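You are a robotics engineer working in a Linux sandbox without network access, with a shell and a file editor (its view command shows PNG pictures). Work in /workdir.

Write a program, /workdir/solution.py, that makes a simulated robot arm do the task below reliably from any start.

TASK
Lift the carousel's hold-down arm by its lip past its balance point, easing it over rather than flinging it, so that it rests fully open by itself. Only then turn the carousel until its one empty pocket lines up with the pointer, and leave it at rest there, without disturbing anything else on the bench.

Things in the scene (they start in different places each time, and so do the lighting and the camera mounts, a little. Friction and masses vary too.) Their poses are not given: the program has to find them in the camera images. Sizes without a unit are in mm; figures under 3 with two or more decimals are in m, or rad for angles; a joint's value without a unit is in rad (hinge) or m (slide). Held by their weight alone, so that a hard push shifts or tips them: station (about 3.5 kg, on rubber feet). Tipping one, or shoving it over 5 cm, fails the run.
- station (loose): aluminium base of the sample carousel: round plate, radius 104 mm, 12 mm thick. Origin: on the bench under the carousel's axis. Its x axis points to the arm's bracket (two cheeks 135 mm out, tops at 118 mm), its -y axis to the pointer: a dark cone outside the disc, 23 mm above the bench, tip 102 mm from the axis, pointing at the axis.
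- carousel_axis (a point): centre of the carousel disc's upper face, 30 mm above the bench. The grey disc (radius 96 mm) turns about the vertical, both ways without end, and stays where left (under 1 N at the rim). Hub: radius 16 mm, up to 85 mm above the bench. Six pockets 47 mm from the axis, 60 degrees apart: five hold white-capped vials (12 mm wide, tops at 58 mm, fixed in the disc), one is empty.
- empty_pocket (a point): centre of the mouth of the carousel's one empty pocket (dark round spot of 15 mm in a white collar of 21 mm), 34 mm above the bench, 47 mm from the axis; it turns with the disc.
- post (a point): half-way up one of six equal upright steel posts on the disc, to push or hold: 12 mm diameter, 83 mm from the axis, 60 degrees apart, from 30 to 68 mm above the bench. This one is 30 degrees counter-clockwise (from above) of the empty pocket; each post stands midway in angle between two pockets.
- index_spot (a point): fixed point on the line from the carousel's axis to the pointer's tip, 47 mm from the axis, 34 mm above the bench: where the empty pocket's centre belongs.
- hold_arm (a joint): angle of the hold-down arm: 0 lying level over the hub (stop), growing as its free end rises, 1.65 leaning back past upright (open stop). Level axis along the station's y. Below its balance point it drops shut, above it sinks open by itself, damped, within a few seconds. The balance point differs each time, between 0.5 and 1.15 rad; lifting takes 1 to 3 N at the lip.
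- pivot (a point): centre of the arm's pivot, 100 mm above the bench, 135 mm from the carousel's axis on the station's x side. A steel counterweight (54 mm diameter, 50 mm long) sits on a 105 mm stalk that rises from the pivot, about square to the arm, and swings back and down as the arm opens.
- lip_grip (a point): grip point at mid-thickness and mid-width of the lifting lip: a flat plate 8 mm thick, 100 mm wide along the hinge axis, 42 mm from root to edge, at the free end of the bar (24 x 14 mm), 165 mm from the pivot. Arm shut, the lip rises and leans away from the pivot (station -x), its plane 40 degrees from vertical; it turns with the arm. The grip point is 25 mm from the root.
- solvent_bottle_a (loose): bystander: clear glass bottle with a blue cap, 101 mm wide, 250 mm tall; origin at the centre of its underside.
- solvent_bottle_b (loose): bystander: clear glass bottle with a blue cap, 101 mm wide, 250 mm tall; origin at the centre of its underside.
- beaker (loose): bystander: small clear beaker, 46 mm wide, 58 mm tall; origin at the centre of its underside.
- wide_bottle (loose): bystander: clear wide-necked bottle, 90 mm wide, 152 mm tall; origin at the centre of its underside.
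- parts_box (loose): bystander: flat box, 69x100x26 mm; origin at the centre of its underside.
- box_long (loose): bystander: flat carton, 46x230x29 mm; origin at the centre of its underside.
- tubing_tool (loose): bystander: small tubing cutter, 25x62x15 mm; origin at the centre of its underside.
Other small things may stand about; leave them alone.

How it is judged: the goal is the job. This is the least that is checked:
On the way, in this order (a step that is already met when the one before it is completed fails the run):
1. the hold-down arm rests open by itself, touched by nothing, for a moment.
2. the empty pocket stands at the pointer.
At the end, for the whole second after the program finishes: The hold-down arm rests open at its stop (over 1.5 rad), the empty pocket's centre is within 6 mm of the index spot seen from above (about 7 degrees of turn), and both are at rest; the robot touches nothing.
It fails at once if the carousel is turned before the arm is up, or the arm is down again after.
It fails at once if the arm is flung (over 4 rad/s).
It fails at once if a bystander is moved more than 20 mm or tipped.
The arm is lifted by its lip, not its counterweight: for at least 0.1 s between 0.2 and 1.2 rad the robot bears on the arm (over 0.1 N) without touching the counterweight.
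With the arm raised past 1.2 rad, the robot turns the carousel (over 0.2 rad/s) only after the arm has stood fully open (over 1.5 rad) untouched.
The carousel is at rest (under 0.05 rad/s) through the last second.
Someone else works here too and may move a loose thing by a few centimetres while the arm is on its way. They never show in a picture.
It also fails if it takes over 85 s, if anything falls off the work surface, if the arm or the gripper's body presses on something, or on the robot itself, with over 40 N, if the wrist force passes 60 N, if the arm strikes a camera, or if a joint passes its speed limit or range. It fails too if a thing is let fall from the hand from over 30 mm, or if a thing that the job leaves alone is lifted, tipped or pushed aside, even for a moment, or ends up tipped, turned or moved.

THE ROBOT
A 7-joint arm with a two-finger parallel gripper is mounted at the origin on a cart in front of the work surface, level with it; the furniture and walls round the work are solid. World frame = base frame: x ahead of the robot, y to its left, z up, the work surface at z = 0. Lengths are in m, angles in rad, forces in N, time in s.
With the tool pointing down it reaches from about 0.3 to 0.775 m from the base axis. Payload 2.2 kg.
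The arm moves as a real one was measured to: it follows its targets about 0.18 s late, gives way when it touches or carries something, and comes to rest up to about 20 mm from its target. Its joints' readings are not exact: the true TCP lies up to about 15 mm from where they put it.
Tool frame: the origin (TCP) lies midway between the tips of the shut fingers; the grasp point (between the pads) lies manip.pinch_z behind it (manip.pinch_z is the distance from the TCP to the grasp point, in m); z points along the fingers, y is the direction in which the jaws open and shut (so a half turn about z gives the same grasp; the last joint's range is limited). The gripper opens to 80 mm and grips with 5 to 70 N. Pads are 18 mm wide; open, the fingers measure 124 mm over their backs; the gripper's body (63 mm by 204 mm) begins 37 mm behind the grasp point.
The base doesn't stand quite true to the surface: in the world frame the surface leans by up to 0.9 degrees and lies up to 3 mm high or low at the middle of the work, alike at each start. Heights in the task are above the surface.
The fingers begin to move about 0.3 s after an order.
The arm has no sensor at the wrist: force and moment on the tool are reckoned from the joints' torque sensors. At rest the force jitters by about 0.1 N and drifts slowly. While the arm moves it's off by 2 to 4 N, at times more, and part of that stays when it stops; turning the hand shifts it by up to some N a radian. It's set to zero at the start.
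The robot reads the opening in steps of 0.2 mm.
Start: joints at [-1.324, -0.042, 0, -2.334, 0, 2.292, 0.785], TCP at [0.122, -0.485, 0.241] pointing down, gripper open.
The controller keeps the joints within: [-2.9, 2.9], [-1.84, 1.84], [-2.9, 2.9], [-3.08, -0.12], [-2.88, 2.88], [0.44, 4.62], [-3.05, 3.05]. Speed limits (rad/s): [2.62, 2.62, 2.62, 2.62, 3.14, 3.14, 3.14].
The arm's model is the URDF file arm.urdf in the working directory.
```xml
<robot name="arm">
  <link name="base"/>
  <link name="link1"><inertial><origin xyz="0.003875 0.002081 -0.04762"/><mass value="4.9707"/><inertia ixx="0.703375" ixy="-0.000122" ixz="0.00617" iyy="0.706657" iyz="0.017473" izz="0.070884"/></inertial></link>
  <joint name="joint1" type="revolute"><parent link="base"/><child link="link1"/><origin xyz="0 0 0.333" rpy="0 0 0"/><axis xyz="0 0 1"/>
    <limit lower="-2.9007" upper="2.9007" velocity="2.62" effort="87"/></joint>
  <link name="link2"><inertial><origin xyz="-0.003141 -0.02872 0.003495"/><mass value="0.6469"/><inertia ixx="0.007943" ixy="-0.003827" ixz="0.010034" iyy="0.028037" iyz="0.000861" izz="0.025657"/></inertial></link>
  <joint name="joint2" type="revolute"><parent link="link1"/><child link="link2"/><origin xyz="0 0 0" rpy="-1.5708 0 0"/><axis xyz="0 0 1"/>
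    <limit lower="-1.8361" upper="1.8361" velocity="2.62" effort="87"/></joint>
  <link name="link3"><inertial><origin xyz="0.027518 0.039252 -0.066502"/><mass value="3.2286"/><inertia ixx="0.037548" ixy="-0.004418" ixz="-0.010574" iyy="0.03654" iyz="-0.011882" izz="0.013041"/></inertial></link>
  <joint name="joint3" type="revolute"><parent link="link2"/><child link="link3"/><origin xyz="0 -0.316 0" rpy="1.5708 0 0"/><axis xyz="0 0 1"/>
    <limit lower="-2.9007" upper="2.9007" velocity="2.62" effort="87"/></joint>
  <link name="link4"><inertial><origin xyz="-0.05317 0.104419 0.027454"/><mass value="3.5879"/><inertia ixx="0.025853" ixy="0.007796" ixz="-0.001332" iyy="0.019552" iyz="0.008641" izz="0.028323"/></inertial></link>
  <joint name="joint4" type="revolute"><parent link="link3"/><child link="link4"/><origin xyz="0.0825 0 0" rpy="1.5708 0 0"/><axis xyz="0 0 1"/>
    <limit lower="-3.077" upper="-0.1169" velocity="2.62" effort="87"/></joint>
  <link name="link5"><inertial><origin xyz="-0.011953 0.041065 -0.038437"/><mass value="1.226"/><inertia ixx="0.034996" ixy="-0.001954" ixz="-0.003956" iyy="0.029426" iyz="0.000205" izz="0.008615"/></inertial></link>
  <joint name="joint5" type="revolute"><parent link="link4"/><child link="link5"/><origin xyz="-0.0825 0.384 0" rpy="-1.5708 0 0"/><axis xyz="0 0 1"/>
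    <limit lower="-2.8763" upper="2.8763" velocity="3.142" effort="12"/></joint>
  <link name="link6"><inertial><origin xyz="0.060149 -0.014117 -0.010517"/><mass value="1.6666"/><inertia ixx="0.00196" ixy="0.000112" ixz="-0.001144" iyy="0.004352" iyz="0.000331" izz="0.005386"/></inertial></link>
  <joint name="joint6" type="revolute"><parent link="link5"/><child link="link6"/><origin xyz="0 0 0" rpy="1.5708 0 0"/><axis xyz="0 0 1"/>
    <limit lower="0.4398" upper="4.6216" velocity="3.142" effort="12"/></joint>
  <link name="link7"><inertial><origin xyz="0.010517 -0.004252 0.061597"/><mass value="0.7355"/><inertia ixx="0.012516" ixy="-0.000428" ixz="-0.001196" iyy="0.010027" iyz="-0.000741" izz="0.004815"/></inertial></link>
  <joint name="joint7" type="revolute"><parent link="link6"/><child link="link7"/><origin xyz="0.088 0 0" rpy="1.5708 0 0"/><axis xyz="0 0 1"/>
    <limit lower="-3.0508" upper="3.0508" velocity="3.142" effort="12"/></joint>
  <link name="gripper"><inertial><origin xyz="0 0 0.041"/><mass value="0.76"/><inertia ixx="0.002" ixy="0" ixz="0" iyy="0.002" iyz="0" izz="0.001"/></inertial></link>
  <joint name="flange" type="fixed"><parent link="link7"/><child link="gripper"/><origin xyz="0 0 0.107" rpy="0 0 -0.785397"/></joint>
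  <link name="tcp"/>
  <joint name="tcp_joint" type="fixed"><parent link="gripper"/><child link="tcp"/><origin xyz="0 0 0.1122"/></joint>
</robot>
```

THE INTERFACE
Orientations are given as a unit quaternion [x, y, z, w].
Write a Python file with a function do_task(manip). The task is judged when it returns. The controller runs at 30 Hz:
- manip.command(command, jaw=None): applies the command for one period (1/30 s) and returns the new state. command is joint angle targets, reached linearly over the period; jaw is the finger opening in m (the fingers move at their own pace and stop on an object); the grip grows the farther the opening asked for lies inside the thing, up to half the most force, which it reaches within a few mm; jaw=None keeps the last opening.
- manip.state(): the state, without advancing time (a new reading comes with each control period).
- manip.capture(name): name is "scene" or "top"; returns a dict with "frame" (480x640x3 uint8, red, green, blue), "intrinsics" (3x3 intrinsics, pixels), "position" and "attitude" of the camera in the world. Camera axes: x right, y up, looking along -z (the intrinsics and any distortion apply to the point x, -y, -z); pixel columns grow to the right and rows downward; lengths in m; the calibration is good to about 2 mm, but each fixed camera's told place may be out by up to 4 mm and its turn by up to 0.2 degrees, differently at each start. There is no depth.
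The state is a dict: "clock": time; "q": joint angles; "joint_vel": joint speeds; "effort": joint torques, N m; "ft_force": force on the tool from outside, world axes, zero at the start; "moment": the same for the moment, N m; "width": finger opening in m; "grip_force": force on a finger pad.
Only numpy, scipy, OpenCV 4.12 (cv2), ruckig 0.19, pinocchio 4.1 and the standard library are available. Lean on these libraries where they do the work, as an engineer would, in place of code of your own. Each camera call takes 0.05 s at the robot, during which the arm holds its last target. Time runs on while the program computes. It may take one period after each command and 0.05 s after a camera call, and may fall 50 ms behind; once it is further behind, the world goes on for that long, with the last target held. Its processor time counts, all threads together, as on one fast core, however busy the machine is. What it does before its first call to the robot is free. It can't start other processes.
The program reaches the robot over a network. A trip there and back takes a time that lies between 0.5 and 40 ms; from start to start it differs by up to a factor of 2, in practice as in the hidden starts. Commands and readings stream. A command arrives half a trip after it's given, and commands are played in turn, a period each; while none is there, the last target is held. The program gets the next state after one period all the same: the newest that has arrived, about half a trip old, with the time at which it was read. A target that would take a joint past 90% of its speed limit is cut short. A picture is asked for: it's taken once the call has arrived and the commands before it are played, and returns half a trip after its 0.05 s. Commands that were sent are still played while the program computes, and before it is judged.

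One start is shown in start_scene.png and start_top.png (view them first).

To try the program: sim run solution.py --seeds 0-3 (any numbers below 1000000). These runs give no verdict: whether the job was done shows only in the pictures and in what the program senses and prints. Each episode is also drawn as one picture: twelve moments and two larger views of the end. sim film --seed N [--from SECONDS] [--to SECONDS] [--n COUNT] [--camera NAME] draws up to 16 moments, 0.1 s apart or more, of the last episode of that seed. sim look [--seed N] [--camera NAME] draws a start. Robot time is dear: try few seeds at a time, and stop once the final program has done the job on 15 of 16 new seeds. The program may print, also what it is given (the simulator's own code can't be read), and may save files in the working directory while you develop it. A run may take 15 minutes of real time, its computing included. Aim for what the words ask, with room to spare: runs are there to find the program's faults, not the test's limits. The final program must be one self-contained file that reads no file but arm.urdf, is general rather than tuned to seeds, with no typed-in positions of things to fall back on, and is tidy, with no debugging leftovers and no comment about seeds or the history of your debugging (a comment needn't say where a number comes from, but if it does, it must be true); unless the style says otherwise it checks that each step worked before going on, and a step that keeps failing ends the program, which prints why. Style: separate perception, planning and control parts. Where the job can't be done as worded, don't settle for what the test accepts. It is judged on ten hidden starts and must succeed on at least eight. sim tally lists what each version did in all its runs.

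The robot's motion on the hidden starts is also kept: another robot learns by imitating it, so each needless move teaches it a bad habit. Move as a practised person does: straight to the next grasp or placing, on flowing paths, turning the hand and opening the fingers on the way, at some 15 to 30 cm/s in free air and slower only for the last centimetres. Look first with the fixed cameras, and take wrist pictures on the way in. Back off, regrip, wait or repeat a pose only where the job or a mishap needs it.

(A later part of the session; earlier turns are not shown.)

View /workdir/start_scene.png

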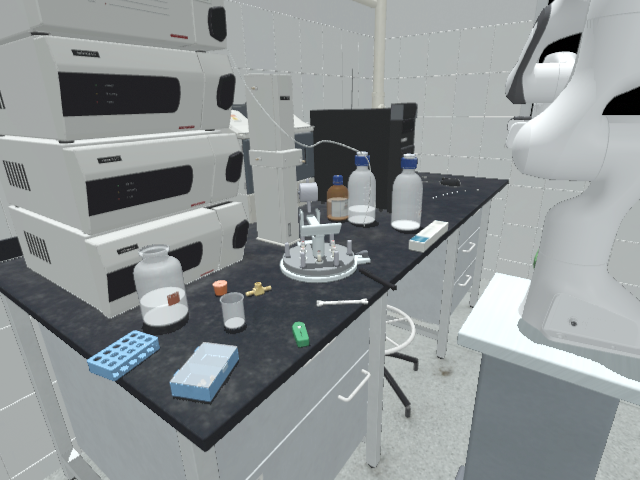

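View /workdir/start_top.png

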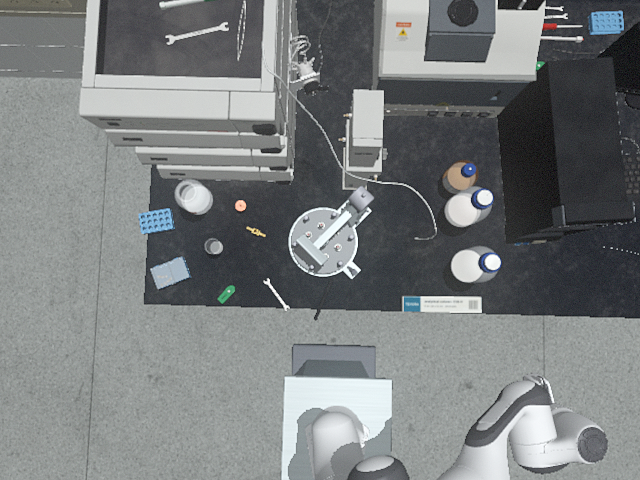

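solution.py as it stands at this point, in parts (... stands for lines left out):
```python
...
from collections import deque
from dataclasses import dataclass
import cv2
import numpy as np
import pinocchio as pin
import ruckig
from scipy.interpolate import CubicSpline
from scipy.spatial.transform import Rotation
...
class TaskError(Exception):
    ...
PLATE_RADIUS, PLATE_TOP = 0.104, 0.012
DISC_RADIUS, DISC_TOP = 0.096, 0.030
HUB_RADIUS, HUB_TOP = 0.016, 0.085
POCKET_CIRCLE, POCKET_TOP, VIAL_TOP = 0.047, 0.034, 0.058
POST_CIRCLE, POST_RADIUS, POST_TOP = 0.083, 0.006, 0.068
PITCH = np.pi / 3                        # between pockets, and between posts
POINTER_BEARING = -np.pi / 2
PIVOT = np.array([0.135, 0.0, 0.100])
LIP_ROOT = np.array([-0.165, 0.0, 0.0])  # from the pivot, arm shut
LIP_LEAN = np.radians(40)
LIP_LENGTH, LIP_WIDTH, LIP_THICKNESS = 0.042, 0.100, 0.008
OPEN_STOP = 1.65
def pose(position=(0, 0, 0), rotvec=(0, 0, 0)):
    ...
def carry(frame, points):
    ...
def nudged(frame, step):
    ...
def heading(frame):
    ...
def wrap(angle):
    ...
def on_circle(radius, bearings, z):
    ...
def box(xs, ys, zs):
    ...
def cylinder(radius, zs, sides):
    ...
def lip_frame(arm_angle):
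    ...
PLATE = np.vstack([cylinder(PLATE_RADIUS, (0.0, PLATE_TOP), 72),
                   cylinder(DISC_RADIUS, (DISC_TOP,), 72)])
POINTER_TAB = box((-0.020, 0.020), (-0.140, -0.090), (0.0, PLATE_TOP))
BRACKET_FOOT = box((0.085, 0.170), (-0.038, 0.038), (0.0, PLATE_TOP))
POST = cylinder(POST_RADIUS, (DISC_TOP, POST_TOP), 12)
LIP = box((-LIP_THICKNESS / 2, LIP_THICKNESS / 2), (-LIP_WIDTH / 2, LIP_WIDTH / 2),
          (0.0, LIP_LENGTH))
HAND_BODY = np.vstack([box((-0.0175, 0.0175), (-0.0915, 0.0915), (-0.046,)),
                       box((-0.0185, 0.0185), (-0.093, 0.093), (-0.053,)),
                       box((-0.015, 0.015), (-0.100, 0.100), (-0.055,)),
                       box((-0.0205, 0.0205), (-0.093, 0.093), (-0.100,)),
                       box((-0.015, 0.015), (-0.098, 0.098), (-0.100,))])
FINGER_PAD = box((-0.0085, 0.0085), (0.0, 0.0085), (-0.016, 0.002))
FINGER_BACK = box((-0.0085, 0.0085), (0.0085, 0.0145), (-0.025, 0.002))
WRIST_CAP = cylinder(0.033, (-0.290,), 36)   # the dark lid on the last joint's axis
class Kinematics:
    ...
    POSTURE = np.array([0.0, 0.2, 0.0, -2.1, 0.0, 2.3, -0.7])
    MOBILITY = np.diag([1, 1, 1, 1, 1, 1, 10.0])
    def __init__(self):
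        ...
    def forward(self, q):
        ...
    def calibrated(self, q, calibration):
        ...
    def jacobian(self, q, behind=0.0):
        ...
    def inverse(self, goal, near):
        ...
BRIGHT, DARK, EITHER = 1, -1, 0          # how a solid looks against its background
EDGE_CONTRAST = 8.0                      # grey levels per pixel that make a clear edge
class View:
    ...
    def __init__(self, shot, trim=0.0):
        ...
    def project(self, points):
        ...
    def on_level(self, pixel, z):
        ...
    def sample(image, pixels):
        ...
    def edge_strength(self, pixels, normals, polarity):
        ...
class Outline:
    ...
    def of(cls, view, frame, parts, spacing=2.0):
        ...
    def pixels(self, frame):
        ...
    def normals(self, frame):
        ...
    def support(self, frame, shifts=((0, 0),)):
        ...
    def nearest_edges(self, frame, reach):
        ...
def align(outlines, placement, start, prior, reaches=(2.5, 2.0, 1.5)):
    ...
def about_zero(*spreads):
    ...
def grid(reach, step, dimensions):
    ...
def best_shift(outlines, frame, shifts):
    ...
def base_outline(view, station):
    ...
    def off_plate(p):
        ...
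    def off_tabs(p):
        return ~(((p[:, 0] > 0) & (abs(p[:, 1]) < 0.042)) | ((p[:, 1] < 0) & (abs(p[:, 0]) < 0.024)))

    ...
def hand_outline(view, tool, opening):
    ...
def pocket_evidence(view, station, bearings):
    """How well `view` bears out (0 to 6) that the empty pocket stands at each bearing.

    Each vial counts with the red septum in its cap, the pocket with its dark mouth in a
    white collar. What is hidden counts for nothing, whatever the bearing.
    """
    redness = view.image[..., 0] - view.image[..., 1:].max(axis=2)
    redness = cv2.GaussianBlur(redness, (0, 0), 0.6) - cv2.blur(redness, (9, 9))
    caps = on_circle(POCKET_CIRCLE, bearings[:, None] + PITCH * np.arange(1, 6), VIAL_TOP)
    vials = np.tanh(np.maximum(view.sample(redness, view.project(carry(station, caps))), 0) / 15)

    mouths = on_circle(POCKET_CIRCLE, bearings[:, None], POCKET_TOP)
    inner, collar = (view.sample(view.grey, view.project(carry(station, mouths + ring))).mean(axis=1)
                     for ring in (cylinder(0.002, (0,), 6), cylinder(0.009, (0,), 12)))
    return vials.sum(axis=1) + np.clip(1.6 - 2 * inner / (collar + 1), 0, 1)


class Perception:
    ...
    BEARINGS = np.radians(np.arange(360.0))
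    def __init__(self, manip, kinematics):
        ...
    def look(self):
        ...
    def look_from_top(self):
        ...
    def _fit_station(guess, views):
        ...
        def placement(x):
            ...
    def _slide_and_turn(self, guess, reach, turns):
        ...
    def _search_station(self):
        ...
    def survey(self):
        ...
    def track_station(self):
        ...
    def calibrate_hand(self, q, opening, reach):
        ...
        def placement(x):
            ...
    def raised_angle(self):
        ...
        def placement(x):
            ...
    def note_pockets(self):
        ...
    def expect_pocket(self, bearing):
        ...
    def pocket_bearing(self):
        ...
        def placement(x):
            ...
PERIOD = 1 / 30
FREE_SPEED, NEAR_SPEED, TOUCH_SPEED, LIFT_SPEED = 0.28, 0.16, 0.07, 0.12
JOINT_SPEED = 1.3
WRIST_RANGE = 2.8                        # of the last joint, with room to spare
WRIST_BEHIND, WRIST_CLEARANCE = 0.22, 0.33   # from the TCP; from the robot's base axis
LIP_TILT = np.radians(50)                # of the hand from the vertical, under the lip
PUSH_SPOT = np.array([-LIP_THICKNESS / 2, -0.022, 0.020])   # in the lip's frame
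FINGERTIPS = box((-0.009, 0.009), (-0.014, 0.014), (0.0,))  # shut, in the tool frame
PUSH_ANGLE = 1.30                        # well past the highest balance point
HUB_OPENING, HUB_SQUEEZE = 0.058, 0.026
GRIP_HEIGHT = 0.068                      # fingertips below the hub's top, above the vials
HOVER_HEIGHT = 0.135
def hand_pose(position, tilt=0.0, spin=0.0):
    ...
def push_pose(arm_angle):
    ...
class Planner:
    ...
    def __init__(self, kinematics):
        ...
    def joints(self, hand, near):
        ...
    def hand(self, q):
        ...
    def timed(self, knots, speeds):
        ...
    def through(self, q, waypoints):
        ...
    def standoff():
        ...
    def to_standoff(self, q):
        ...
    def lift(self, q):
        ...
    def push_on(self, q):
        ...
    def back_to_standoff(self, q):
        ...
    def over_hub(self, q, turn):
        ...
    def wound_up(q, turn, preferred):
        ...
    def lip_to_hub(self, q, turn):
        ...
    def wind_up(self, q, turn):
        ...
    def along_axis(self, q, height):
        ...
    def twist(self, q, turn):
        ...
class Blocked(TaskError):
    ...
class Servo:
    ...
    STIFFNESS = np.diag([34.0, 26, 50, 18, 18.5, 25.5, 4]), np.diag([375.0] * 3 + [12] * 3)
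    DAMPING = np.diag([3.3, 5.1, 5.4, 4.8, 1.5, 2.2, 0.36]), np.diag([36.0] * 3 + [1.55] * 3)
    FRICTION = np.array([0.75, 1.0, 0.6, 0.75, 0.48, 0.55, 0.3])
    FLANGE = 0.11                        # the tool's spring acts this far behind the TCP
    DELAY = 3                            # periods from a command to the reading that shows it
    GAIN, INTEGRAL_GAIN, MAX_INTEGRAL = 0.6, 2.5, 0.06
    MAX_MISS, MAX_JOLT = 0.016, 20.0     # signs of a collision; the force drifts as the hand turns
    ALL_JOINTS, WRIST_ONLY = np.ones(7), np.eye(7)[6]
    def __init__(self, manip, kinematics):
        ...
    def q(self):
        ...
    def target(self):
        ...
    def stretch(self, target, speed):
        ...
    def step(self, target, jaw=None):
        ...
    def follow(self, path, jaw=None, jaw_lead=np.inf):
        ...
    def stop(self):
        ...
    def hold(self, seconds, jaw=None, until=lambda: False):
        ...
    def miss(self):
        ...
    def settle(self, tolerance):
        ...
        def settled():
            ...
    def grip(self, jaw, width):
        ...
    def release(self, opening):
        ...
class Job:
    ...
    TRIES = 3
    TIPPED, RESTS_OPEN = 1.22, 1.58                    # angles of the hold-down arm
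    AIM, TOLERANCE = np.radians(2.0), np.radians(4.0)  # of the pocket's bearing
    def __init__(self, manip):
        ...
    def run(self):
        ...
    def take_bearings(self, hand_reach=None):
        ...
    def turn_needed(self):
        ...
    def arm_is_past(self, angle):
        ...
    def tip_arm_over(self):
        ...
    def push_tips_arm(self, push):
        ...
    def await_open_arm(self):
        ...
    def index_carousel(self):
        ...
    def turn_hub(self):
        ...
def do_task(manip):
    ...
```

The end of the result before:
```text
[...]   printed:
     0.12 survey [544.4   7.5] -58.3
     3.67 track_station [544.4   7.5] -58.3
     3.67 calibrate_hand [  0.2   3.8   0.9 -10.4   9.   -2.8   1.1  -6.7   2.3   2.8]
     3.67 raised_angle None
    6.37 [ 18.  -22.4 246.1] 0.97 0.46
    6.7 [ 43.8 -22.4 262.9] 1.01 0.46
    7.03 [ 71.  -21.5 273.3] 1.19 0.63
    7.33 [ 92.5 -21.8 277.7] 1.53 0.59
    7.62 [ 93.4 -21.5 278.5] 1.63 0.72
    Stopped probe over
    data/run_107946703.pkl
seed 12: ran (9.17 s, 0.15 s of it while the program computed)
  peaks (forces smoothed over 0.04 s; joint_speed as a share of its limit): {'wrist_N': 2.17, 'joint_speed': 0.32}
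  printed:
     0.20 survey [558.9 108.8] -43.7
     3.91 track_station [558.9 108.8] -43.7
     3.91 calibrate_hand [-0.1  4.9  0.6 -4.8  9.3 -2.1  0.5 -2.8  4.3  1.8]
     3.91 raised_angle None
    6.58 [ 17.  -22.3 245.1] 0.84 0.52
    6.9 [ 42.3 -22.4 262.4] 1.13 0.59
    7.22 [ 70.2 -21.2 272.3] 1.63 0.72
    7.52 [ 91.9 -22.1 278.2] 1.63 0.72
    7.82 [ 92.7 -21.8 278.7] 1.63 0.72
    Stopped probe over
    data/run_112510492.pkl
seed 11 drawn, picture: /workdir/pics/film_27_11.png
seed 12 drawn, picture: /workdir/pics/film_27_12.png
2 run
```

```bash
cd /workdir; for s in 0 4 5 6 7 8; do sim film --seed $s --from 6.0 --to 7.5 --n 16 --camera top; done > /tmp/f; cat /tmp/f; python - <<'E'
import cv2,numpy as np
rows=[]
for l in open('/tmp/f'):
    im=cv2.imread(l.split()[-1]);h,w=im.shape[0]//4,im.shape[1]//4
    rows.append(np.hstack([cv2.resize(im[r*h+70:r*h+125,c*w+150:c*w+200],None,fx=2.5,fy=2.5,interpolation=cv2.INTER_CUBIC) for r in range(4) for c in range(4)]))
cv2.imwrite('/tmp/a.png',np.vstack(rows))
E
```

View /tmp/a.png

```text
picture: /workdir/pics/part_1_0.png
picture: /workdir/pics/part_2_4.png
picture: /workdir/pics/part_3_5.png
picture: /workdir/pics/part_4_6.png
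picture: /workdir/pics/part_5_7.png
picture: /workdir/pics/part_6_8.png
```

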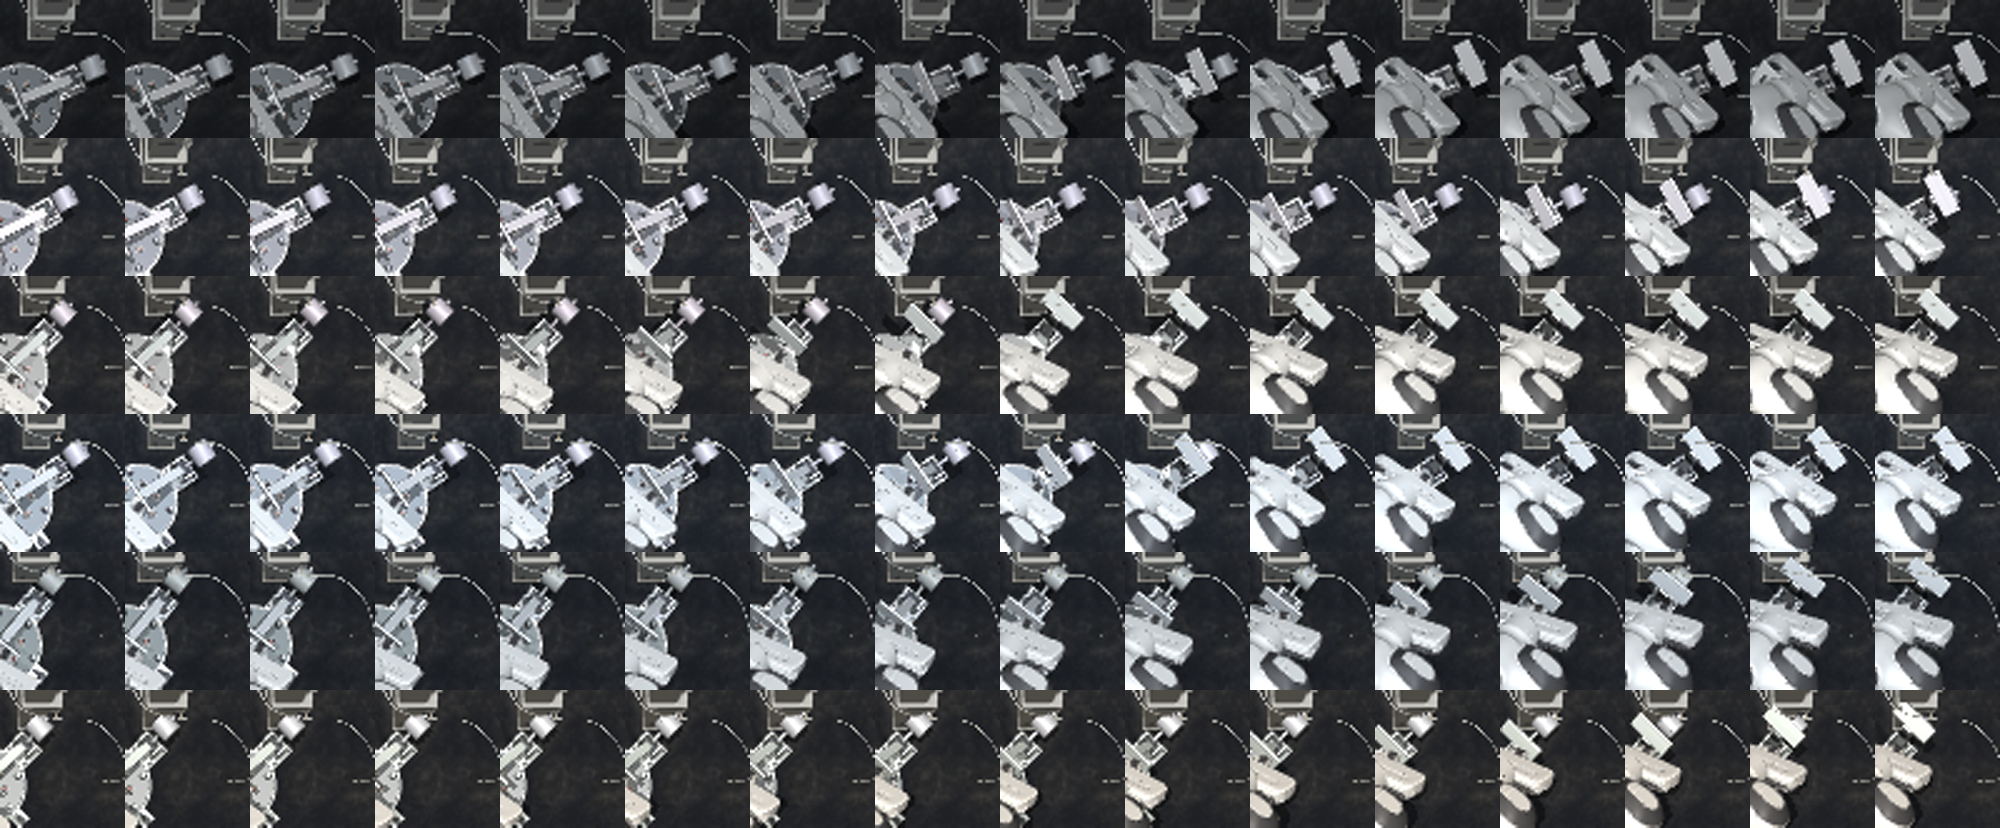

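```bash
cd /workdir; cat dev/traced.py - > dev/fault_d.py <<'E'
def pta(self,push):
    p=push(self.servo.target);k=next(i for i,q in enumerate(p) if self.plan.hand(q).translation[2]>.243)
    self.servo.follow(p[:k]);shots=[]
    for _ in range(14):shots.append((self.see.manip.capture('top'),self.see.manip.state()['clock']))
    out=[]
    for c,t in shots:
        o=Outline.of(View(c),self.see.station*lip_frame(1.35),[(LIP,EITHER,None)],1.);A=np.arange(.7,1.73,.005);v=np.array([o.support(self.see.station*lip_frame(a))[0] for a in A]);out.append((t,A[v.argmax()],v.max()))
    out=np.array(out);np.set_printoptions(precision=2,linewidth=200);print(out.T);print(np.diff(out[:,1])/np.diff(out[:,0]))
    raise TaskError('probe over')
Job.push_tips_arm=pta
E
sim run dev/fault_d.py --seeds 0,5
```

```text
seed 0: ran (8.62 s, 0.32 s of it while the program computed)
  peaks (forces smoothed over 0.04 s; joint_speed as a share of its limit): {'wrist_N': 3.07, 'joint_speed': 0.31}
  printed:
     0.11 survey [550.9  18.4] -65.4
     3.77 track_station [550.9  18.4] -65.4
     3.77 calibrate_hand [-1.1  5.8  0.2 -5.4  9.5 -4.7 -3.  -0.7  4.2  2.6]
     3.77 raised_angle None
    [[6.4  6.46 6.52 6.57 6.62 6.68 6.73 6.79 6.85 6.9  6.96 7.02 7.08 7.12]
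     [0.8  0.84 0.88 0.94 1.02 1.09 1.18 1.29 1.4  1.53 1.64 1.64 1.64 1.64]
     [0.54 0.54 0.52 0.58 0.58 0.61 0.72 0.71 0.73 0.68 0.8  0.8  0.8  0.8 ]]
    [0.69 0.68 1.3  1.29 1.2  1.9  1.88 1.8  2.6  1.97 0.   0.   0.  ]
    Stopped probe over
    data/run_114608900.pkl
seed 5: ran (8.63 s, 0.42 s of it while the program computed)
  peaks (forces smoothed over 0.04 s; joint_speed as a share of its limit): {'wrist_N': 2.17, 'joint_speed': 0.34}
  printed:
     0.12 survey [556.8  33.6] -45.0
     3.60 track_station [556.8  33.6] -45.0
     3.60 calibrate_hand [-0.7  3.9 -0.6 -6.9  6.9 -2.6  0.4 -3.6  3.   1.9]
     3.60 raised_angle None
    [[6.22 6.28 6.34 6.4  6.46 6.52 6.58 6.63 6.69 6.75 6.81 6.87 6.92 6.98]
     [0.78 0.83 0.89 0.97 1.04 1.13 1.24 1.36 1.52 1.64 1.64 1.64 1.64 1.64]
     [0.55 0.5  0.55 0.55 0.56 0.69 0.68 0.68 0.65 0.68 0.68 0.68 0.68 0.68]]
    [0.86 0.94 1.37 1.2  1.54 1.89 2.14 2.65 2.06 0.   0.   0.   0.  ]
    Stopped probe over
    data/run_113143596.pkl
seed 0 drawn, picture: /workdir/pics/film_29_0.png
seed 5 drawn, picture: /workdir/pics/film_29_5.png
2 run
```

```bash
cd /workdir; cat solution.py | sed -n '1,175p'; awk 'length>100{print FILENAME": "FNR}' solution.py
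```

```bash
cd /workdir; sed -n '/^# Planning/,$p' solution.py
```

```text
"""Open the carousel's hold-down arm, then turn the empty pocket to the pointer.

The fingertips slide under the lip and ease the arm over its balance point. When it is
seen to rest open, the hand grips the carousel's hub from above and turns it with the
wrist. The joint readings are not exact, so the hand is measured in the same pictures
as the station before each contact.

Parts: geometry, perception, planning, control, and the task that ties them together.
"""
from collections import deque
from dataclasses import dataclass

import cv2
import numpy as np
import pinocchio as pin
import ruckig
from scipy.interpolate import CubicSpline
from scipy.spatial.transform import Rotation

cv2.setNumThreads(1)


class TaskError(Exception):
    """A step has failed for good."""


# ======================================================================================
# Geometry (m, rad): station parts in the station's frame, hand parts in the tool frame
# ======================================================================================

PLATE_RADIUS, PLATE_TOP = 0.104, 0.012
DISC_RADIUS, DISC_TOP = 0.096, 0.030
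HUB_RADIUS, HUB_TOP = 0.016, 0.085
POCKET_CIRCLE, POCKET_TOP, VIAL_TOP = 0.047, 0.034, 0.058
POST_CIRCLE, POST_RADIUS, POST_TOP = 0.083, 0.006, 0.068
PITCH = np.pi / 3                        # between pockets, and between posts
POINTER_BEARING = -np.pi / 2
PIVOT = np.array([0.135, 0.0, 0.100])
LIP_ROOT = np.array([-0.165, 0.0, 0.0])  # from the pivot, arm shut
LIP_LEAN = np.radians(40)
LIP_LENGTH, LIP_WIDTH, LIP_THICKNESS = 0.042, 0.100, 0.008
OPEN_STOP = 1.65


def pose(position=(0, 0, 0), rotvec=(0, 0, 0)):
    return pin.SE3(pin.exp3(np.array(rotvec, float)), np.array(position, float))


def carry(frame, points):
    """Points given in `frame`, expressed in its parent."""
    return np.asarray(points) @ frame.rotation.T + frame.translation


def nudged(frame, step):
    """`frame` shifted by step[:3] and turned about its origin by step[3:], world axes."""
    return pin.SE3(pin.exp3(step[3:6]) @ frame.rotation, frame.translation + step[:3])


def heading(frame):
    return np.arctan2(frame.rotation[1, 0], frame.rotation[0, 0])


def wrap(angle):
    return (angle + np.pi) % (2 * np.pi) - np.pi


def on_circle(radius, bearings, z):
    bearings = np.asarray(bearings)
    return np.stack([radius * np.cos(bearings), radius * np.sin(bearings),
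                     np.full(bearings.shape, z)], axis=-1)


def box(xs, ys, zs):
    return np.array([(x, y, z) for x in xs for y in ys for z in zs])


def cylinder(radius, zs, sides):
    bearings = np.linspace(0, 2 * np.pi, sides, endpoint=False)
    return np.vstack([on_circle(radius, bearings, z) for z in zs])


def lip_frame(arm_angle):
    """Origin at the lip's root, z towards its edge, -x out of the face that is pushed."""
    return pose(PIVOT, (0, arm_angle, 0)) * pose(LIP_ROOT, (0, -LIP_LEAN, 0))


# Convex solids, as their vertices. Sizes that the task doesn't give are read from pictures.
PLATE = np.vstack([cylinder(PLATE_RADIUS, (0.0, PLATE_TOP), 72),
                   cylinder(DISC_RADIUS, (DISC_TOP,), 72)])
POINTER_TAB = box((-0.020, 0.020), (-0.140, -0.090), (0.0, PLATE_TOP))
BRACKET_FOOT = box((0.085, 0.170), (-0.038, 0.038), (0.0, PLATE_TOP))
POST = cylinder(POST_RADIUS, (DISC_TOP, POST_TOP), 12)
LIP = box((-LIP_THICKNESS / 2, LIP_THICKNESS / 2), (-LIP_WIDTH / 2, LIP_WIDTH / 2),
          (0.0, LIP_LENGTH))
HAND_BODY = np.vstack([box((-0.0175, 0.0175), (-0.0915, 0.0915), (-0.046,)),
                       box((-0.0185, 0.0185), (-0.093, 0.093), (-0.053,)),
                       box((-0.015, 0.015), (-0.100, 0.100), (-0.055,)),
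                       box((-0.0205, 0.0205), (-0.093, 0.093), (-0.100,)),
                       box((-0.015, 0.015), (-0.098, 0.098), (-0.100,))])
FINGER_PAD = box((-0.0085, 0.0085), (0.0, 0.0085), (-0.016, 0.002))
FINGER_BACK = box((-0.0085, 0.0085), (0.0085, 0.0145), (-0.025, 0.002))
WRIST_CAP = cylinder(0.033, (-0.290,), 36)   # the dark lid on the last joint's axis


class Kinematics:
    """The arm's model."""

    POSTURE = np.array([0.0, 0.2, 0.0, -2.1, 0.0, 2.3, -0.7])
    MOBILITY = np.diag([1, 1, 1, 1, 1, 1, 10.0])

    def __init__(self):
        self.model = pin.buildModelFromUrdf("arm.urdf")
        self.data = self.model.createData()
        self.tcp = self.model.getFrameId("tcp")

    def forward(self, q):
        pin.framesForwardKinematics(self.model, self.data, q)
        return self.data.oMf[self.tcp].copy()

    def calibrated(self, q, calibration):
        """The tool's pose, given seven joint offsets and a shift of the base."""
        return pose(calibration[7:]) * self.forward(q + calibration[:7])

    def jacobian(self, q, behind=0.0):
        """In world axes, for the point `behind` the TCP on the tool's axis."""
        jacobian = pin.computeFrameJacobian(self.model, self.data, q, self.tcp,
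                                            pin.LOCAL_WORLD_ALIGNED).copy()
        jacobian[:3] += pin.skew(behind * self.forward(q).rotation[:, 2]) @ jacobian[3:]
        return jacobian

    def inverse(self, goal, near):
        """Joint angles for the tool pose `goal` that stay close to `near`."""
        q = near.copy()
        for _ in range(100):
            tool = self.forward(q)
            error = np.r_[goal.translation - tool.translation,
                          pin.log3(goal.rotation @ tool.rotation.T)]
            jacobian = self.jacobian(q)
            gain = self.MOBILITY @ jacobian.T
            drift = 0.3 * (near - q)
            step = drift + gain @ np.linalg.solve(jacobian @ gain + 1e-6 * np.eye(6),
                                                  error - jacobian @ drift)
            q += step * 0.2 / max(np.abs(step).max(), 0.2)
            if np.abs(step).max() < 2e-4:
                break
        inside = np.all((q > self.model.lowerPositionLimit + 0.08)
                        & (q < self.model.upperPositionLimit - 0.08))
        if np.abs(error).max() > 1e-3 or not inside:
            raise TaskError(f"the hand can't reach {np.round(goal.translation, 3)}")
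        return q


# ======================================================================================
# Perception
# ======================================================================================

BRIGHT, DARK, EITHER = 1, -1, 0          # how a solid looks against its background
EDGE_CONTRAST = 8.0                      # grey levels per pixel that make a clear edge


class View:
    """One picture with its camera; `trim` is a small shift that corrects the camera."""

    def __init__(self, shot, trim=0.0):
        self.image = shot["frame"].astype(np.float32)
        self.intrinsics = np.asarray(shot["intrinsics"], float)
        self.position = np.asarray(shot["position"], float) + trim
        self.axes = Rotation.from_quat(shot["attitude"]).as_matrix() @ np.diag([1, -1, -1])
        self.grey = cv2.cvtColor(self.image, cv2.COLOR_RGB2GRAY)
        self.slope = cv2.merge([cv2.Scharr(self.grey, -1, 1, 0, scale=1 / 32),
                                cv2.Scharr(self.grey, -1, 0, 1, scale=1 / 32)])

    def project(self, points):
        rays = (points - self.position) @ self.axes @ self.intrinsics.T
        return rays[..., :2] / rays[..., 2:]
solution.py: 311
solution.py: 345
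```

```text
# Planning
# ======================================================================================

PERIOD = 1 / 30
FREE_SPEED, NEAR_SPEED, TOUCH_SPEED, LIFT_SPEED = 0.28, 0.16, 0.07, 0.12
JOINT_SPEED = 1.3
WRIST_RANGE = 2.8                        # of the last joint, with room to spare
WRIST_BEHIND, WRIST_CLEARANCE = 0.22, 0.33   # from the TCP; from the robot's base axis

LIP_TILT = np.radians(50)                # of the hand from the vertical, under the lip
PUSH_SPOT = np.array([-LIP_THICKNESS / 2, -0.022, 0.020])   # in the lip's frame
FINGERTIPS = box((-0.009, 0.009), (-0.014, 0.014), (0.0,))  # shut, in the tool frame
PUSH_ANGLE = 1.30                        # well past the highest balance point
HUB_OPENING, HUB_SQUEEZE = 0.058, 0.026
GRIP_HEIGHT = 0.068                      # fingertips below the hub's top, above the vials
HOVER_HEIGHT = 0.135


def hand_pose(position, tilt=0.0, spin=0.0):
    """Fingers down, tilted towards the station's +x; jaws along its y, then spun."""
    return pose(position, (0, np.pi - tilt, 0)) * pose(rotvec=(0, 0, spin))


def push_pose(arm_angle):
    """The hand with its shut fingertips against the lip's underside at `arm_angle`.

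    As the arm rises the hand straightens a little, and rolls so that its far end keeps
    back from whatever stands behind the station.
    """
    share = np.clip(arm_angle / PUSH_ANGLE, 0, 1)
    hand = hand_pose((0, 0, 0), LIP_TILT - np.radians(8) * share, np.radians(-25) * share)
    lip = lip_frame(arm_angle)
    inward = lip.rotation[:, 0]
    reach = np.max(carry(hand, FINGERTIPS) @ inward)
    return pin.SE3(hand.rotation, carry(lip, PUSH_SPOT) - reach * inward)


class Planner:
    """Turns poses in the station's frame into joint paths, one row per control period."""

    def __init__(self, kinematics):
        self.kinematics = kinematics
        self.station = None
        self.calibration = np.zeros(10)

    def joints(self, hand, near):
        """The joint readings that put the tool at `hand` in the station's frame."""
        offsets, shift = self.calibration[:7], self.calibration[7:]
        return self.kinematics.inverse(pose(-shift) * self.station * hand, near + offsets) - offsets

    def hand(self, q):
        """The tool's pose in the station's frame."""
        return self.station.actInv(self.kinematics.calibrated(q, self.calibration))

    def timed(self, knots, speeds):
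        """One flowing motion from rest to rest through `knots`, at `speeds` between them."""
        knots = np.array(knots)
        spots = np.array([self.kinematics.forward(q).translation for q in knots])
        spans = np.maximum(np.linalg.norm(np.diff(spots, axis=0), axis=1) / speeds,
                           np.abs(np.diff(knots, axis=0)).max(axis=1) / JOINT_SPEED)
        times = np.r_[0, np.cumsum(np.maximum(spans, 0.02))]
        request, progress = ruckig.InputParameter(1), ruckig.Trajectory(1)
        request.current_position, request.target_position = [0.0], [times[-1]]
        request.max_velocity, request.max_acceleration, request.max_jerk = [1.0], [2.5], [10.0]
        ruckig.Ruckig(1).calculate(request, progress)
        ticks = np.arange(PERIOD, progress.duration + PERIOD, PERIOD)
        along = [progress.at_time(min(tick, progress.duration))[0][0] for tick in ticks]
        return CubicSpline(times, knots, bc_type="natural")(along)

    def through(self, q, waypoints):
        """From `q` through (hand pose, speed on the way there) pairs."""
        knots = [q]
        for hand, _ in waypoints:
            knots.append(self.joints(hand, knots[-1]))
        return self.timed(knots, [speed for _, speed in waypoints])

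    @staticmethod
    def standoff():
        """Before the lip, with room for the station to have been moved."""
        return hand_pose((-0.135, PUSH_SPOT[1], 0.125), LIP_TILT)

    def to_standoff(self, q):
        """An arc that keeps inside the tall things on the bench and comes down late."""
        end = self.joints(self.standoff(), Kinematics.POSTURE)
        first, last = (self.kinematics.forward(k).translation for k in (q, end))
        knots = [q]
        for share, out, up in ((0.25, 0.035, 0.05), (0.5, 0.03, 0.10), (0.8, -0.015, 0.085)):
            between = q + share * (end - q)
            tool = self.kinematics.forward(between)
            chord = first + share * (last - first)
            outward = np.r_[chord[:2] / np.linalg.norm(chord[:2]), 0]
            wrist = chord - WRIST_BEHIND * tool.rotation[:, 2]
            out = max(out, WRIST_CLEARANCE - np.linalg.norm(wrist[:2]))
            tool.translation = chord + out * outward + [0, 0, up]
            knots.append(self.kinematics.inverse(tool, between))
        return self.timed(knots + [end], FREE_SPEED)

    def lift(self, q):
        """Scoop under the lip and follow its arc past the balance point."""
        under = push_pose(0.0)
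        scoop = [(pin.SE3(under.rotation, under.translation + shift), speed) for shift, speed in
                 (((-0.030, 0, -0.008), NEAR_SPEED), ((-0.008, 0, -0.009), TOUCH_SPEED * 1.2))]
        arc = [(push_pose(angle), min(0.06 + 0.2 * angle, LIFT_SPEED))
               for angle in np.linspace(0.02, PUSH_ANGLE, 11)]
        return self.through(q, scoop + arc)

    def push_on(self, q):
        """A little farther along the arc, if the lift fell short."""
        return self.through(q, [(push_pose(PUSH_ANGLE + 0.1), TOUCH_SPEED)])

    def back_to_standoff(self, q):
        """Over the top of the lip, whether that is up or down."""
        over = hand_pose((-0.090, PUSH_SPOT[1], 0.240), LIP_TILT)
        waypoints = [(over, NEAR_SPEED)] if self.hand(q).translation[2] > 0.2 else []
        return self.through(q, waypoints + [(self.standoff(), NEAR_SPEED)])

    def over_hub(self, q, turn):
        """Joints that hover over the hub, with the wrist wound up enough for `turn`."""
        hover = self.joints(hand_pose((0, 0, HOVER_HEIGHT)), Kinematics.POSTURE)
        return self.wound_up(hover, turn, hover[6])

    @staticmethod
    def wound_up(q, turn, preferred):
        wrist = np.clip(preferred, -WRIST_RANGE + max(turn, 0), WRIST_RANGE + min(turn, 0))
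        return np.r_[q[:6], wrist]

    def lip_to_hub(self, q, turn):
        """Back off from the lip and down over the hub; the wrist winds up once it is clear."""
        clear = self.joints(hand_pose((0.020, -0.010, 0.205), np.radians(20)), q)
        return self.timed([q, clear, self.over_hub(q, turn)], FREE_SPEED * 0.7)

    def wind_up(self, q, turn):
        return self.timed([q, self.wound_up(q, turn, q[6])], NEAR_SPEED)

    def along_axis(self, q, height):
        """Up or down to `height` on the carousel's axis, keeping the jaws' direction."""
        hand = self.hand(q)
        upright = hand_pose((0, 0, 0), spin=np.pi - heading(hand)).rotation
        halfway = (hand.translation[2] + height) / 2
        speeds = NEAR_SPEED, NEAR_SPEED if height > halfway else TOUCH_SPEED
        return self.through(q, [(pin.SE3(upright, np.array([0, 0, z])), speed)
                                for z, speed in zip((halfway, height), speeds)])

    def twist(self, q, turn):
        """Turn the hand counter-clockwise, seen from above, with the last joint alone."""
        wrist = np.clip(q[6] - turn, -WRIST_RANGE - 0.15, WRIST_RANGE + 0.15)
        return self.timed([q, np.r_[q[:6], wrist]], NEAR_SPEED)


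# ======================================================================================
# Control
# ======================================================================================

class Blocked(TaskError):
    """The hand has met more resistance than the job can account for."""


class Servo:
    """Plays joint paths on the soft arm.

    The arm acts like springs and dampers in its joints and at its tool, with dry friction;
    the figures are fitted to a logged motion. Targets are set ahead by the stretch that
    a motion needs, and feedback takes out the rest.
    """

    STIFFNESS = np.diag([34.0, 26, 50, 18, 18.5, 25.5, 4]), np.diag([375.0] * 3 + [12] * 3)
    DAMPING = np.diag([3.3, 5.1, 5.4, 4.8, 1.5, 2.2, 0.36]), np.diag([36.0] * 3 + [1.55] * 3)
    FRICTION = np.array([0.75, 1.0, 0.6, 0.75, 0.48, 0.55, 0.3])
    FLANGE = 0.11                        # the tool's spring acts this far behind the TCP
    DELAY = 3                            # periods from a command to the reading that shows it
    GAIN, INTEGRAL_GAIN, MAX_INTEGRAL = 0.6, 2.5, 0.06
    MAX_MISS, MAX_JOLT = 0.016, 20.0     # signs of a collision; the force drifts as the hand turns
    ALL_JOINTS, WRIST_ONLY = np.ones(7), np.eye(7)[6]

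    def __init__(self, manip, kinematics):
        self.manip = manip
        self.kinematics = kinematics
        self.state = manip.state()
        self.recent = deque([self.q] * self.DELAY, maxlen=self.DELAY)
        self.speed, self.acceleration, self.friction, self.error, self.integral = np.zeros((5, 7))
        self.corrected = self.ALL_JOINTS

    @property
    def q(self):
        return np.array(self.state["q"], float)

    @property
    def target(self):
        return self.recent[-1]

    def stretch(self, target, speed):
        """How far ahead of `target` to aim, to pass it at `speed`."""
        jacobian = self.kinematics.jacobian(target, self.FLANGE)
        stiffness, damping = (joints + jacobian.T @ tool @ jacobian
                              for joints, tool in (self.STIFFNESS, self.DAMPING))
        self.friction += 0.6 * (self.FRICTION * np.tanh(speed / 0.02) - self.friction)
        self.acceleration += 0.6 * ((speed - self.speed) / PERIOD - self.acceleration)
        self.speed = speed
        inertia = pin.crba(self.kinematics.model, self.kinematics.data, target)
        return np.linalg.solve(stiffness,
                               inertia @ self.acceleration + damping @ speed + self.friction)

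    def step(self, target, jaw=None):
        self.error += 0.5 * (self.corrected * (self.recent[0] - self.q) - self.error)
        self.integral = np.clip(self.integral + self.INTEGRAL_GAIN * PERIOD * self.error,
                                -self.MAX_INTEGRAL, self.MAX_INTEGRAL)
        stretch = self.stretch(target, (target - self.target) / PERIOD)
        self.recent.append(target)
        self.state = self.manip.command(target + stretch + self.integral + self.GAIN * self.error,
                                        jaw)

    def follow(self, path, jaw=None, jaw_lead=np.inf):
        """Play `path`, ordering `jaw` for its last `jaw_lead` seconds; stop at a collision."""
        usual_force = np.array(self.state["ft_force"], float)
        strained = 0
        for index, target in enumerate(path):
            self.step(target, jaw if (len(path) - index) * PERIOD <= jaw_lead else None)
            jolt = self.state["ft_force"] - usual_force
            usual_force += jolt * PERIOD
            hit = np.linalg.norm(jolt) > self.MAX_JOLT or self.miss() > self.MAX_MISS
            strained = strained + 1 if hit else 0
            if strained >= 3:
                self.stop()
                raise Blocked("the hand ran into something")

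    def stop(self):
        """Give up the target and stay where the arm comes to rest."""
        self.recent.extend([self.q + 0.1 * self.state["joint_vel"]] * self.DELAY)
        self.speed = np.zeros(7)
        self.hold(0.3)

    def hold(self, seconds, jaw=None, until=lambda: False):
        """Stay for `seconds` at most; returns whether `until` came true."""
        for _ in range(round(seconds / PERIOD)):
            self.step(self.target, jaw)
            if until():
                return True
        return False

    def miss(self):
        """How far the corrected joints leave the TCP from where it should be by now."""
        due = self.recent[0]
        here = due + self.corrected * (self.q - due)
        return np.linalg.norm(self.kinematics.forward(here).translation
                              - self.kinematics.forward(due).translation)

    def settle(self, tolerance):
        """Wait until the hand is still, within `tolerance` of its target."""
        def settled():
            return (np.abs(self.state["joint_vel"]).max() < 0.04 and self.miss() < tolerance
                    and abs(self.target[6] - self.q[6]) < 0.015)

        if not self.hold(1.2, until=settled) and self.miss() > 0.008:
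            raise Blocked(f"the hand stopped {self.miss() * 1000:.0f} mm short")

    def grip(self, jaw, width):
        """Shut the fingers on a thing `width` wide, letting it centre the hand."""
        self.corrected = self.WRIST_ONLY
        self.hold(1.5, jaw=jaw, until=lambda: self.state["grip_force"] > 15)
        return self.state["grip_force"] > 8 and abs(self.state["width"] - width) < 0.003

    def release(self, opening):
        if not self.hold(1.5, jaw=opening, until=lambda: self.state["width"] > opening - 0.014):
            raise TaskError("the fingers don't open")
        self.corrected = self.ALL_JOINTS


# ======================================================================================
# The task
# ======================================================================================

class Job:
    """The steps in their order, each checked before the next."""

    TRIES = 3
    TIPPED, RESTS_OPEN = 1.22, 1.58                    # angles of the hold-down arm
    AIM, TOLERANCE = np.radians(2.0), np.radians(4.0)  # of the pocket's bearing

    def __init__(self, manip):
        kinematics = Kinematics()
        self.see = Perception(manip, kinematics)
        self.plan = Planner(kinematics)
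        self.servo = Servo(manip, kinematics)

    def run(self):
        self.see.look()
        self.see.survey()
        self.see.note_pockets()
        self.plan.station = self.see.station
        self.servo.follow(self.plan.to_standoff(self.servo.target), jaw=0.0, jaw_lead=2.2)
        self.tip_arm_over()
        self.servo.follow(self.plan.lip_to_hub(self.servo.target, self.turn_needed()),
                          jaw=HUB_OPENING)
        self.await_open_arm()
        self.index_carousel()

    def take_bearings(self, hand_reach=None):
        """Look at the station and its pockets, and at the hand if given how far to seek it."""
        self.see.look()
        self.see.track_station()
        self.see.note_pockets()
        self.plan.station = self.see.station
        if hand_reach:
            self.see.calibrate_hand(self.servo.q, self.servo.state["width"], hand_reach)
            self.plan.calibration = self.see.calibration

    def turn_needed(self):
        return wrap(POINTER_BEARING - self.see.pocket_bearing())

    def arm_is_past(self, angle):
        seen = self.see.raised_angle()
        return seen is not None and seen >= angle

    def tip_arm_over(self):
        """Lift the hold-down arm by its lip until it is seen past any balance point."""
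        for _ in range(self.TRIES):
            self.servo.settle(0.006)
            self.take_bearings(hand_reach=0.024)
            if self.arm_is_past(self.RESTS_OPEN):
                return
            try:
                if self.push_tips_arm(self.plan.lift) or self.push_tips_arm(self.plan.push_on):
                    return
                print("The hold-down arm didn't come up.")
            except Blocked as trouble:
                print(f"Lifting stopped: {trouble}.")
            self.servo.follow(self.plan.back_to_standoff(self.servo.target))
        raise TaskError("the hold-down arm couldn't be lifted")

    def push_tips_arm(self, push):
        """Make the planned `push`; is the arm then seen past any balance point?"""
        self.servo.follow(push(self.servo.target))
        self.servo.hold(0.1)
        self.see.look_from_top()
        return self.arm_is_past(self.TIPPED)

    def await_open_arm(self):
        """Hover over the hub until the arm has sunk to its stop."""
        self.servo.settle(0.004)
        self.take_bearings(hand_reach=0.010)
        deadline = self.servo.state["clock"] + 10
        while not self.arm_is_past(self.RESTS_OPEN):
            if self.servo.state["clock"] > deadline:
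                raise TaskError("the hold-down arm doesn't come to rest open")
            self.servo.hold(0.2)
            self.see.look_from_top()

    def index_carousel(self):
        """Grip the hub, turn the pocket to the pointer, let go, and check the result."""
        for attempt in range(self.TRIES):
            if attempt:
                self.servo.follow(self.plan.wind_up(self.servo.target, self.turn_needed()))
                self.servo.settle(0.004)
                self.take_bearings(hand_reach=0.012)
            try:
                self.servo.follow(self.plan.along_axis(self.servo.target, GRIP_HEIGHT),
                                  jaw=HUB_SQUEEZE, jaw_lead=0.2)
                if self.servo.grip(HUB_SQUEEZE, 2 * HUB_RADIUS):
                    self.turn_hub()
                else:
                    print("The fingers missed the hub.")
            except TaskError as trouble:
                print(f"Turning stopped: {trouble}.")
            self.servo.release(HUB_OPENING)
            self.servo.follow(self.plan.along_axis(self.servo.target, HOVER_HEIGHT))
            self.servo.settle(0.006)
            self.see.expect_pocket(self.see.pocket_bearing())
            self.take_bearings()
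            if not self.arm_is_past(self.RESTS_OPEN):
                raise TaskError("the hold-down arm is no longer open")
            off = self.turn_needed()
            if abs(off) < self.TOLERANCE:
                print(f"Done: the arm rests open, the pocket is {np.degrees(abs(off)):.1f} "
                      "degrees from the pointer.")
                return
        raise TaskError(f"the pocket is still {np.degrees(abs(off)):.0f} degrees from the pointer")

    def turn_hub(self):
        """Twist the gripped hub until the pocket is seen at the pointer."""
        turn = self.turn_needed()
        for _ in range(self.TRIES):
            bearing, wrist = POINTER_BEARING - turn, self.servo.q[6]
            try:
                self.servo.follow(self.plan.twist(self.servo.target, turn))
                self.servo.settle(0.008)
            finally:
                self.see.expect_pocket(bearing + wrist - self.servo.q[6])
            self.take_bearings()
            turn = self.turn_needed()
            if abs(turn) < self.AIM:
                return


def do_task(manip):
    try:
        Job(manip).run()
    except TaskError as error:
        print(f"Stopped: {error}.")
```

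```bash
cd /workdir; python - <<'E'
t=open('solution.py').read()
def rep(a,b):
    global t
    assert t.count(a)==1,a
    t=t.replace(a,b)
rep('''        wrist = np.clip(q[6] - turn, -WRIST_RANGE - 0.15, WRIST_RANGE + 0.15)
        return self.timed([q, np.r_[q[:6], wrist]], NEAR_SPEED)''','''        limit = WRIST_RANGE + 0.15
        if abs(q[6] - turn) > limit and abs(turn) > 0.95 * np.pi:
            turn -= 2 * np.pi * np.sign(turn)    # half a turn can go either way
        return self.timed([q, np.r_[q[:6], np.clip(q[6] - turn, -limit, limit)]], NEAR_SPEED)''')
rep('''        for _ in range(self.TRIES):
            self.servo.settle(0.006)
            self.take_bearings(hand_reach=0.024)
            if self.arm''','''        for attempt in range(self.TRIES):
            self.servo.settle(0.006)
            self.take_bearings(hand_reach=0.024)
            if attempt and self.arm''')
rep('"""A step has failed for good."""','"""A step has failed; unless it is tried again, the program ends."""')
rep('GRIP_HEIGHT = 0.068                      # fingertips below the hub\'s top, above the vials\nHOVER_HEIGHT = 0.135',
    'GRIP_HEIGHT = VIAL_TOP + 0.010           # fingertips below the hub\'s top, above the vials\nHOVER_HEIGHT = HUB_TOP + 0.050')
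rep('''    def over_hub(self, q, turn):
        """Joints that hover over the hub, with the wrist wound up enough for `turn`."""
        hover = self.joints(hand_pose((0, 0, HOVER_HEIGHT)), Kinematics.POSTURE)
        return self.wound_up(hover, turn, hover[6])

    @staticmethod
    def wound_up(q, turn, preferred):
        wrist = np.clip(preferred,''','''    @staticmethod
    def wound_up(q, turn):
        """`q` with the wrist wound back no farther than `turn` needs."""
        wrist = np.clip(q[6],''')
rep('''        return self.timed([q, clear, self.over_hub(q, turn)], FREE_SPEED * 0.7)''','''        hover = self.joints(hand_pose((0, 0, HOVER_HEIGHT)), Kinematics.POSTURE)
        return self.timed([q, clear, self.wound_up(hover, turn)], FREE_SPEED * 0.7)''')
rep('self.wound_up(q, turn, q[6])','self.wound_up(q, turn)')
rep('''        return ~(((p[:, 0] > 0) & (abs(p[:, 1]) < 0.042)) | ((p[:, 1] < 0) & (abs(p[:, 0]) < 0.024)))''','''        x, y = p[:, 0], p[:, 1]
        return ~((x > 0) & (abs(y) < 0.042)) & ~((y < 0) & (abs(x) < 0.024))''')
rep('''    inner, collar = (view.sample(view.grey, view.project(carry(station, mouths + ring))).mean(axis=1)
                     for ring in (cylinder(0.002, (0,), 6), cylinder(0.009, (0,), 12)))''','''    rings = mouths + cylinder(0.002, (0,), 6), mouths + cylinder(0.009, (0,), 12)
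    inner, collar = (view.sample(view.grey, view.project(carry(station, ring))).mean(axis=1)
                     for ring in rings)''')
rep('''        for share, out, up in ((0.25''','''        # Each via point: its share of the way, and how far out from and above the chord it lies.
        for share, out, up in ((0.25''')
open('solution.py','w').write(t)
E
awk 'length>100{print FNR}' solution.py
python - <<'E'
import sys;sys.path[:0]=['.']
from solution import *
q0=np.array([-1.324,-.042,0,-2.334,0,2.292,.785]);rng=np.random.default_rng(0);bad=0;lo=[];hi=[]
for i in range(150):
    x,y,yaw,turn=rng.uniform([.5,-.05,-75,-3.14],[.62,.16,-20,3.14]);pl=Planner(Kinematics());pl.station=pose((x,y,0),(0,0,np.radians(yaw)))
    try:
        P=[pl.to_standoff(q0)]
        for f in(pl.lift,lambda q:pl.lip_to_hub(q,turn),lambda q:pl.along_axis(q,GRIP_HEIGHT),lambda q:pl.twist(q,turn),lambda q:pl.along_axis(q,HOVER_HEIGHT)):P.append(f(P[-1][-1]))
        assert abs(P[3][-1][6]-P[4][-1][6]-turn)<1e-3
        A=np.vstack(P);lo.append(A.min(0));hi.append(np.r_[A.max(0),np.abs(np.diff(A,axis=0)).max()*30])
    except TaskError as e:print(x,y,yaw,turn,len(P),e)
print(np.min(lo,0).round(2),np.max(hi,0).round(2))
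E
```

```text
[-1.32 -0.66 -0.21 -2.9  -2.58  1.79 -2.81] [ 0.68  0.6   0.32 -1.9   0.02  3.05  2.31  1.76]
```

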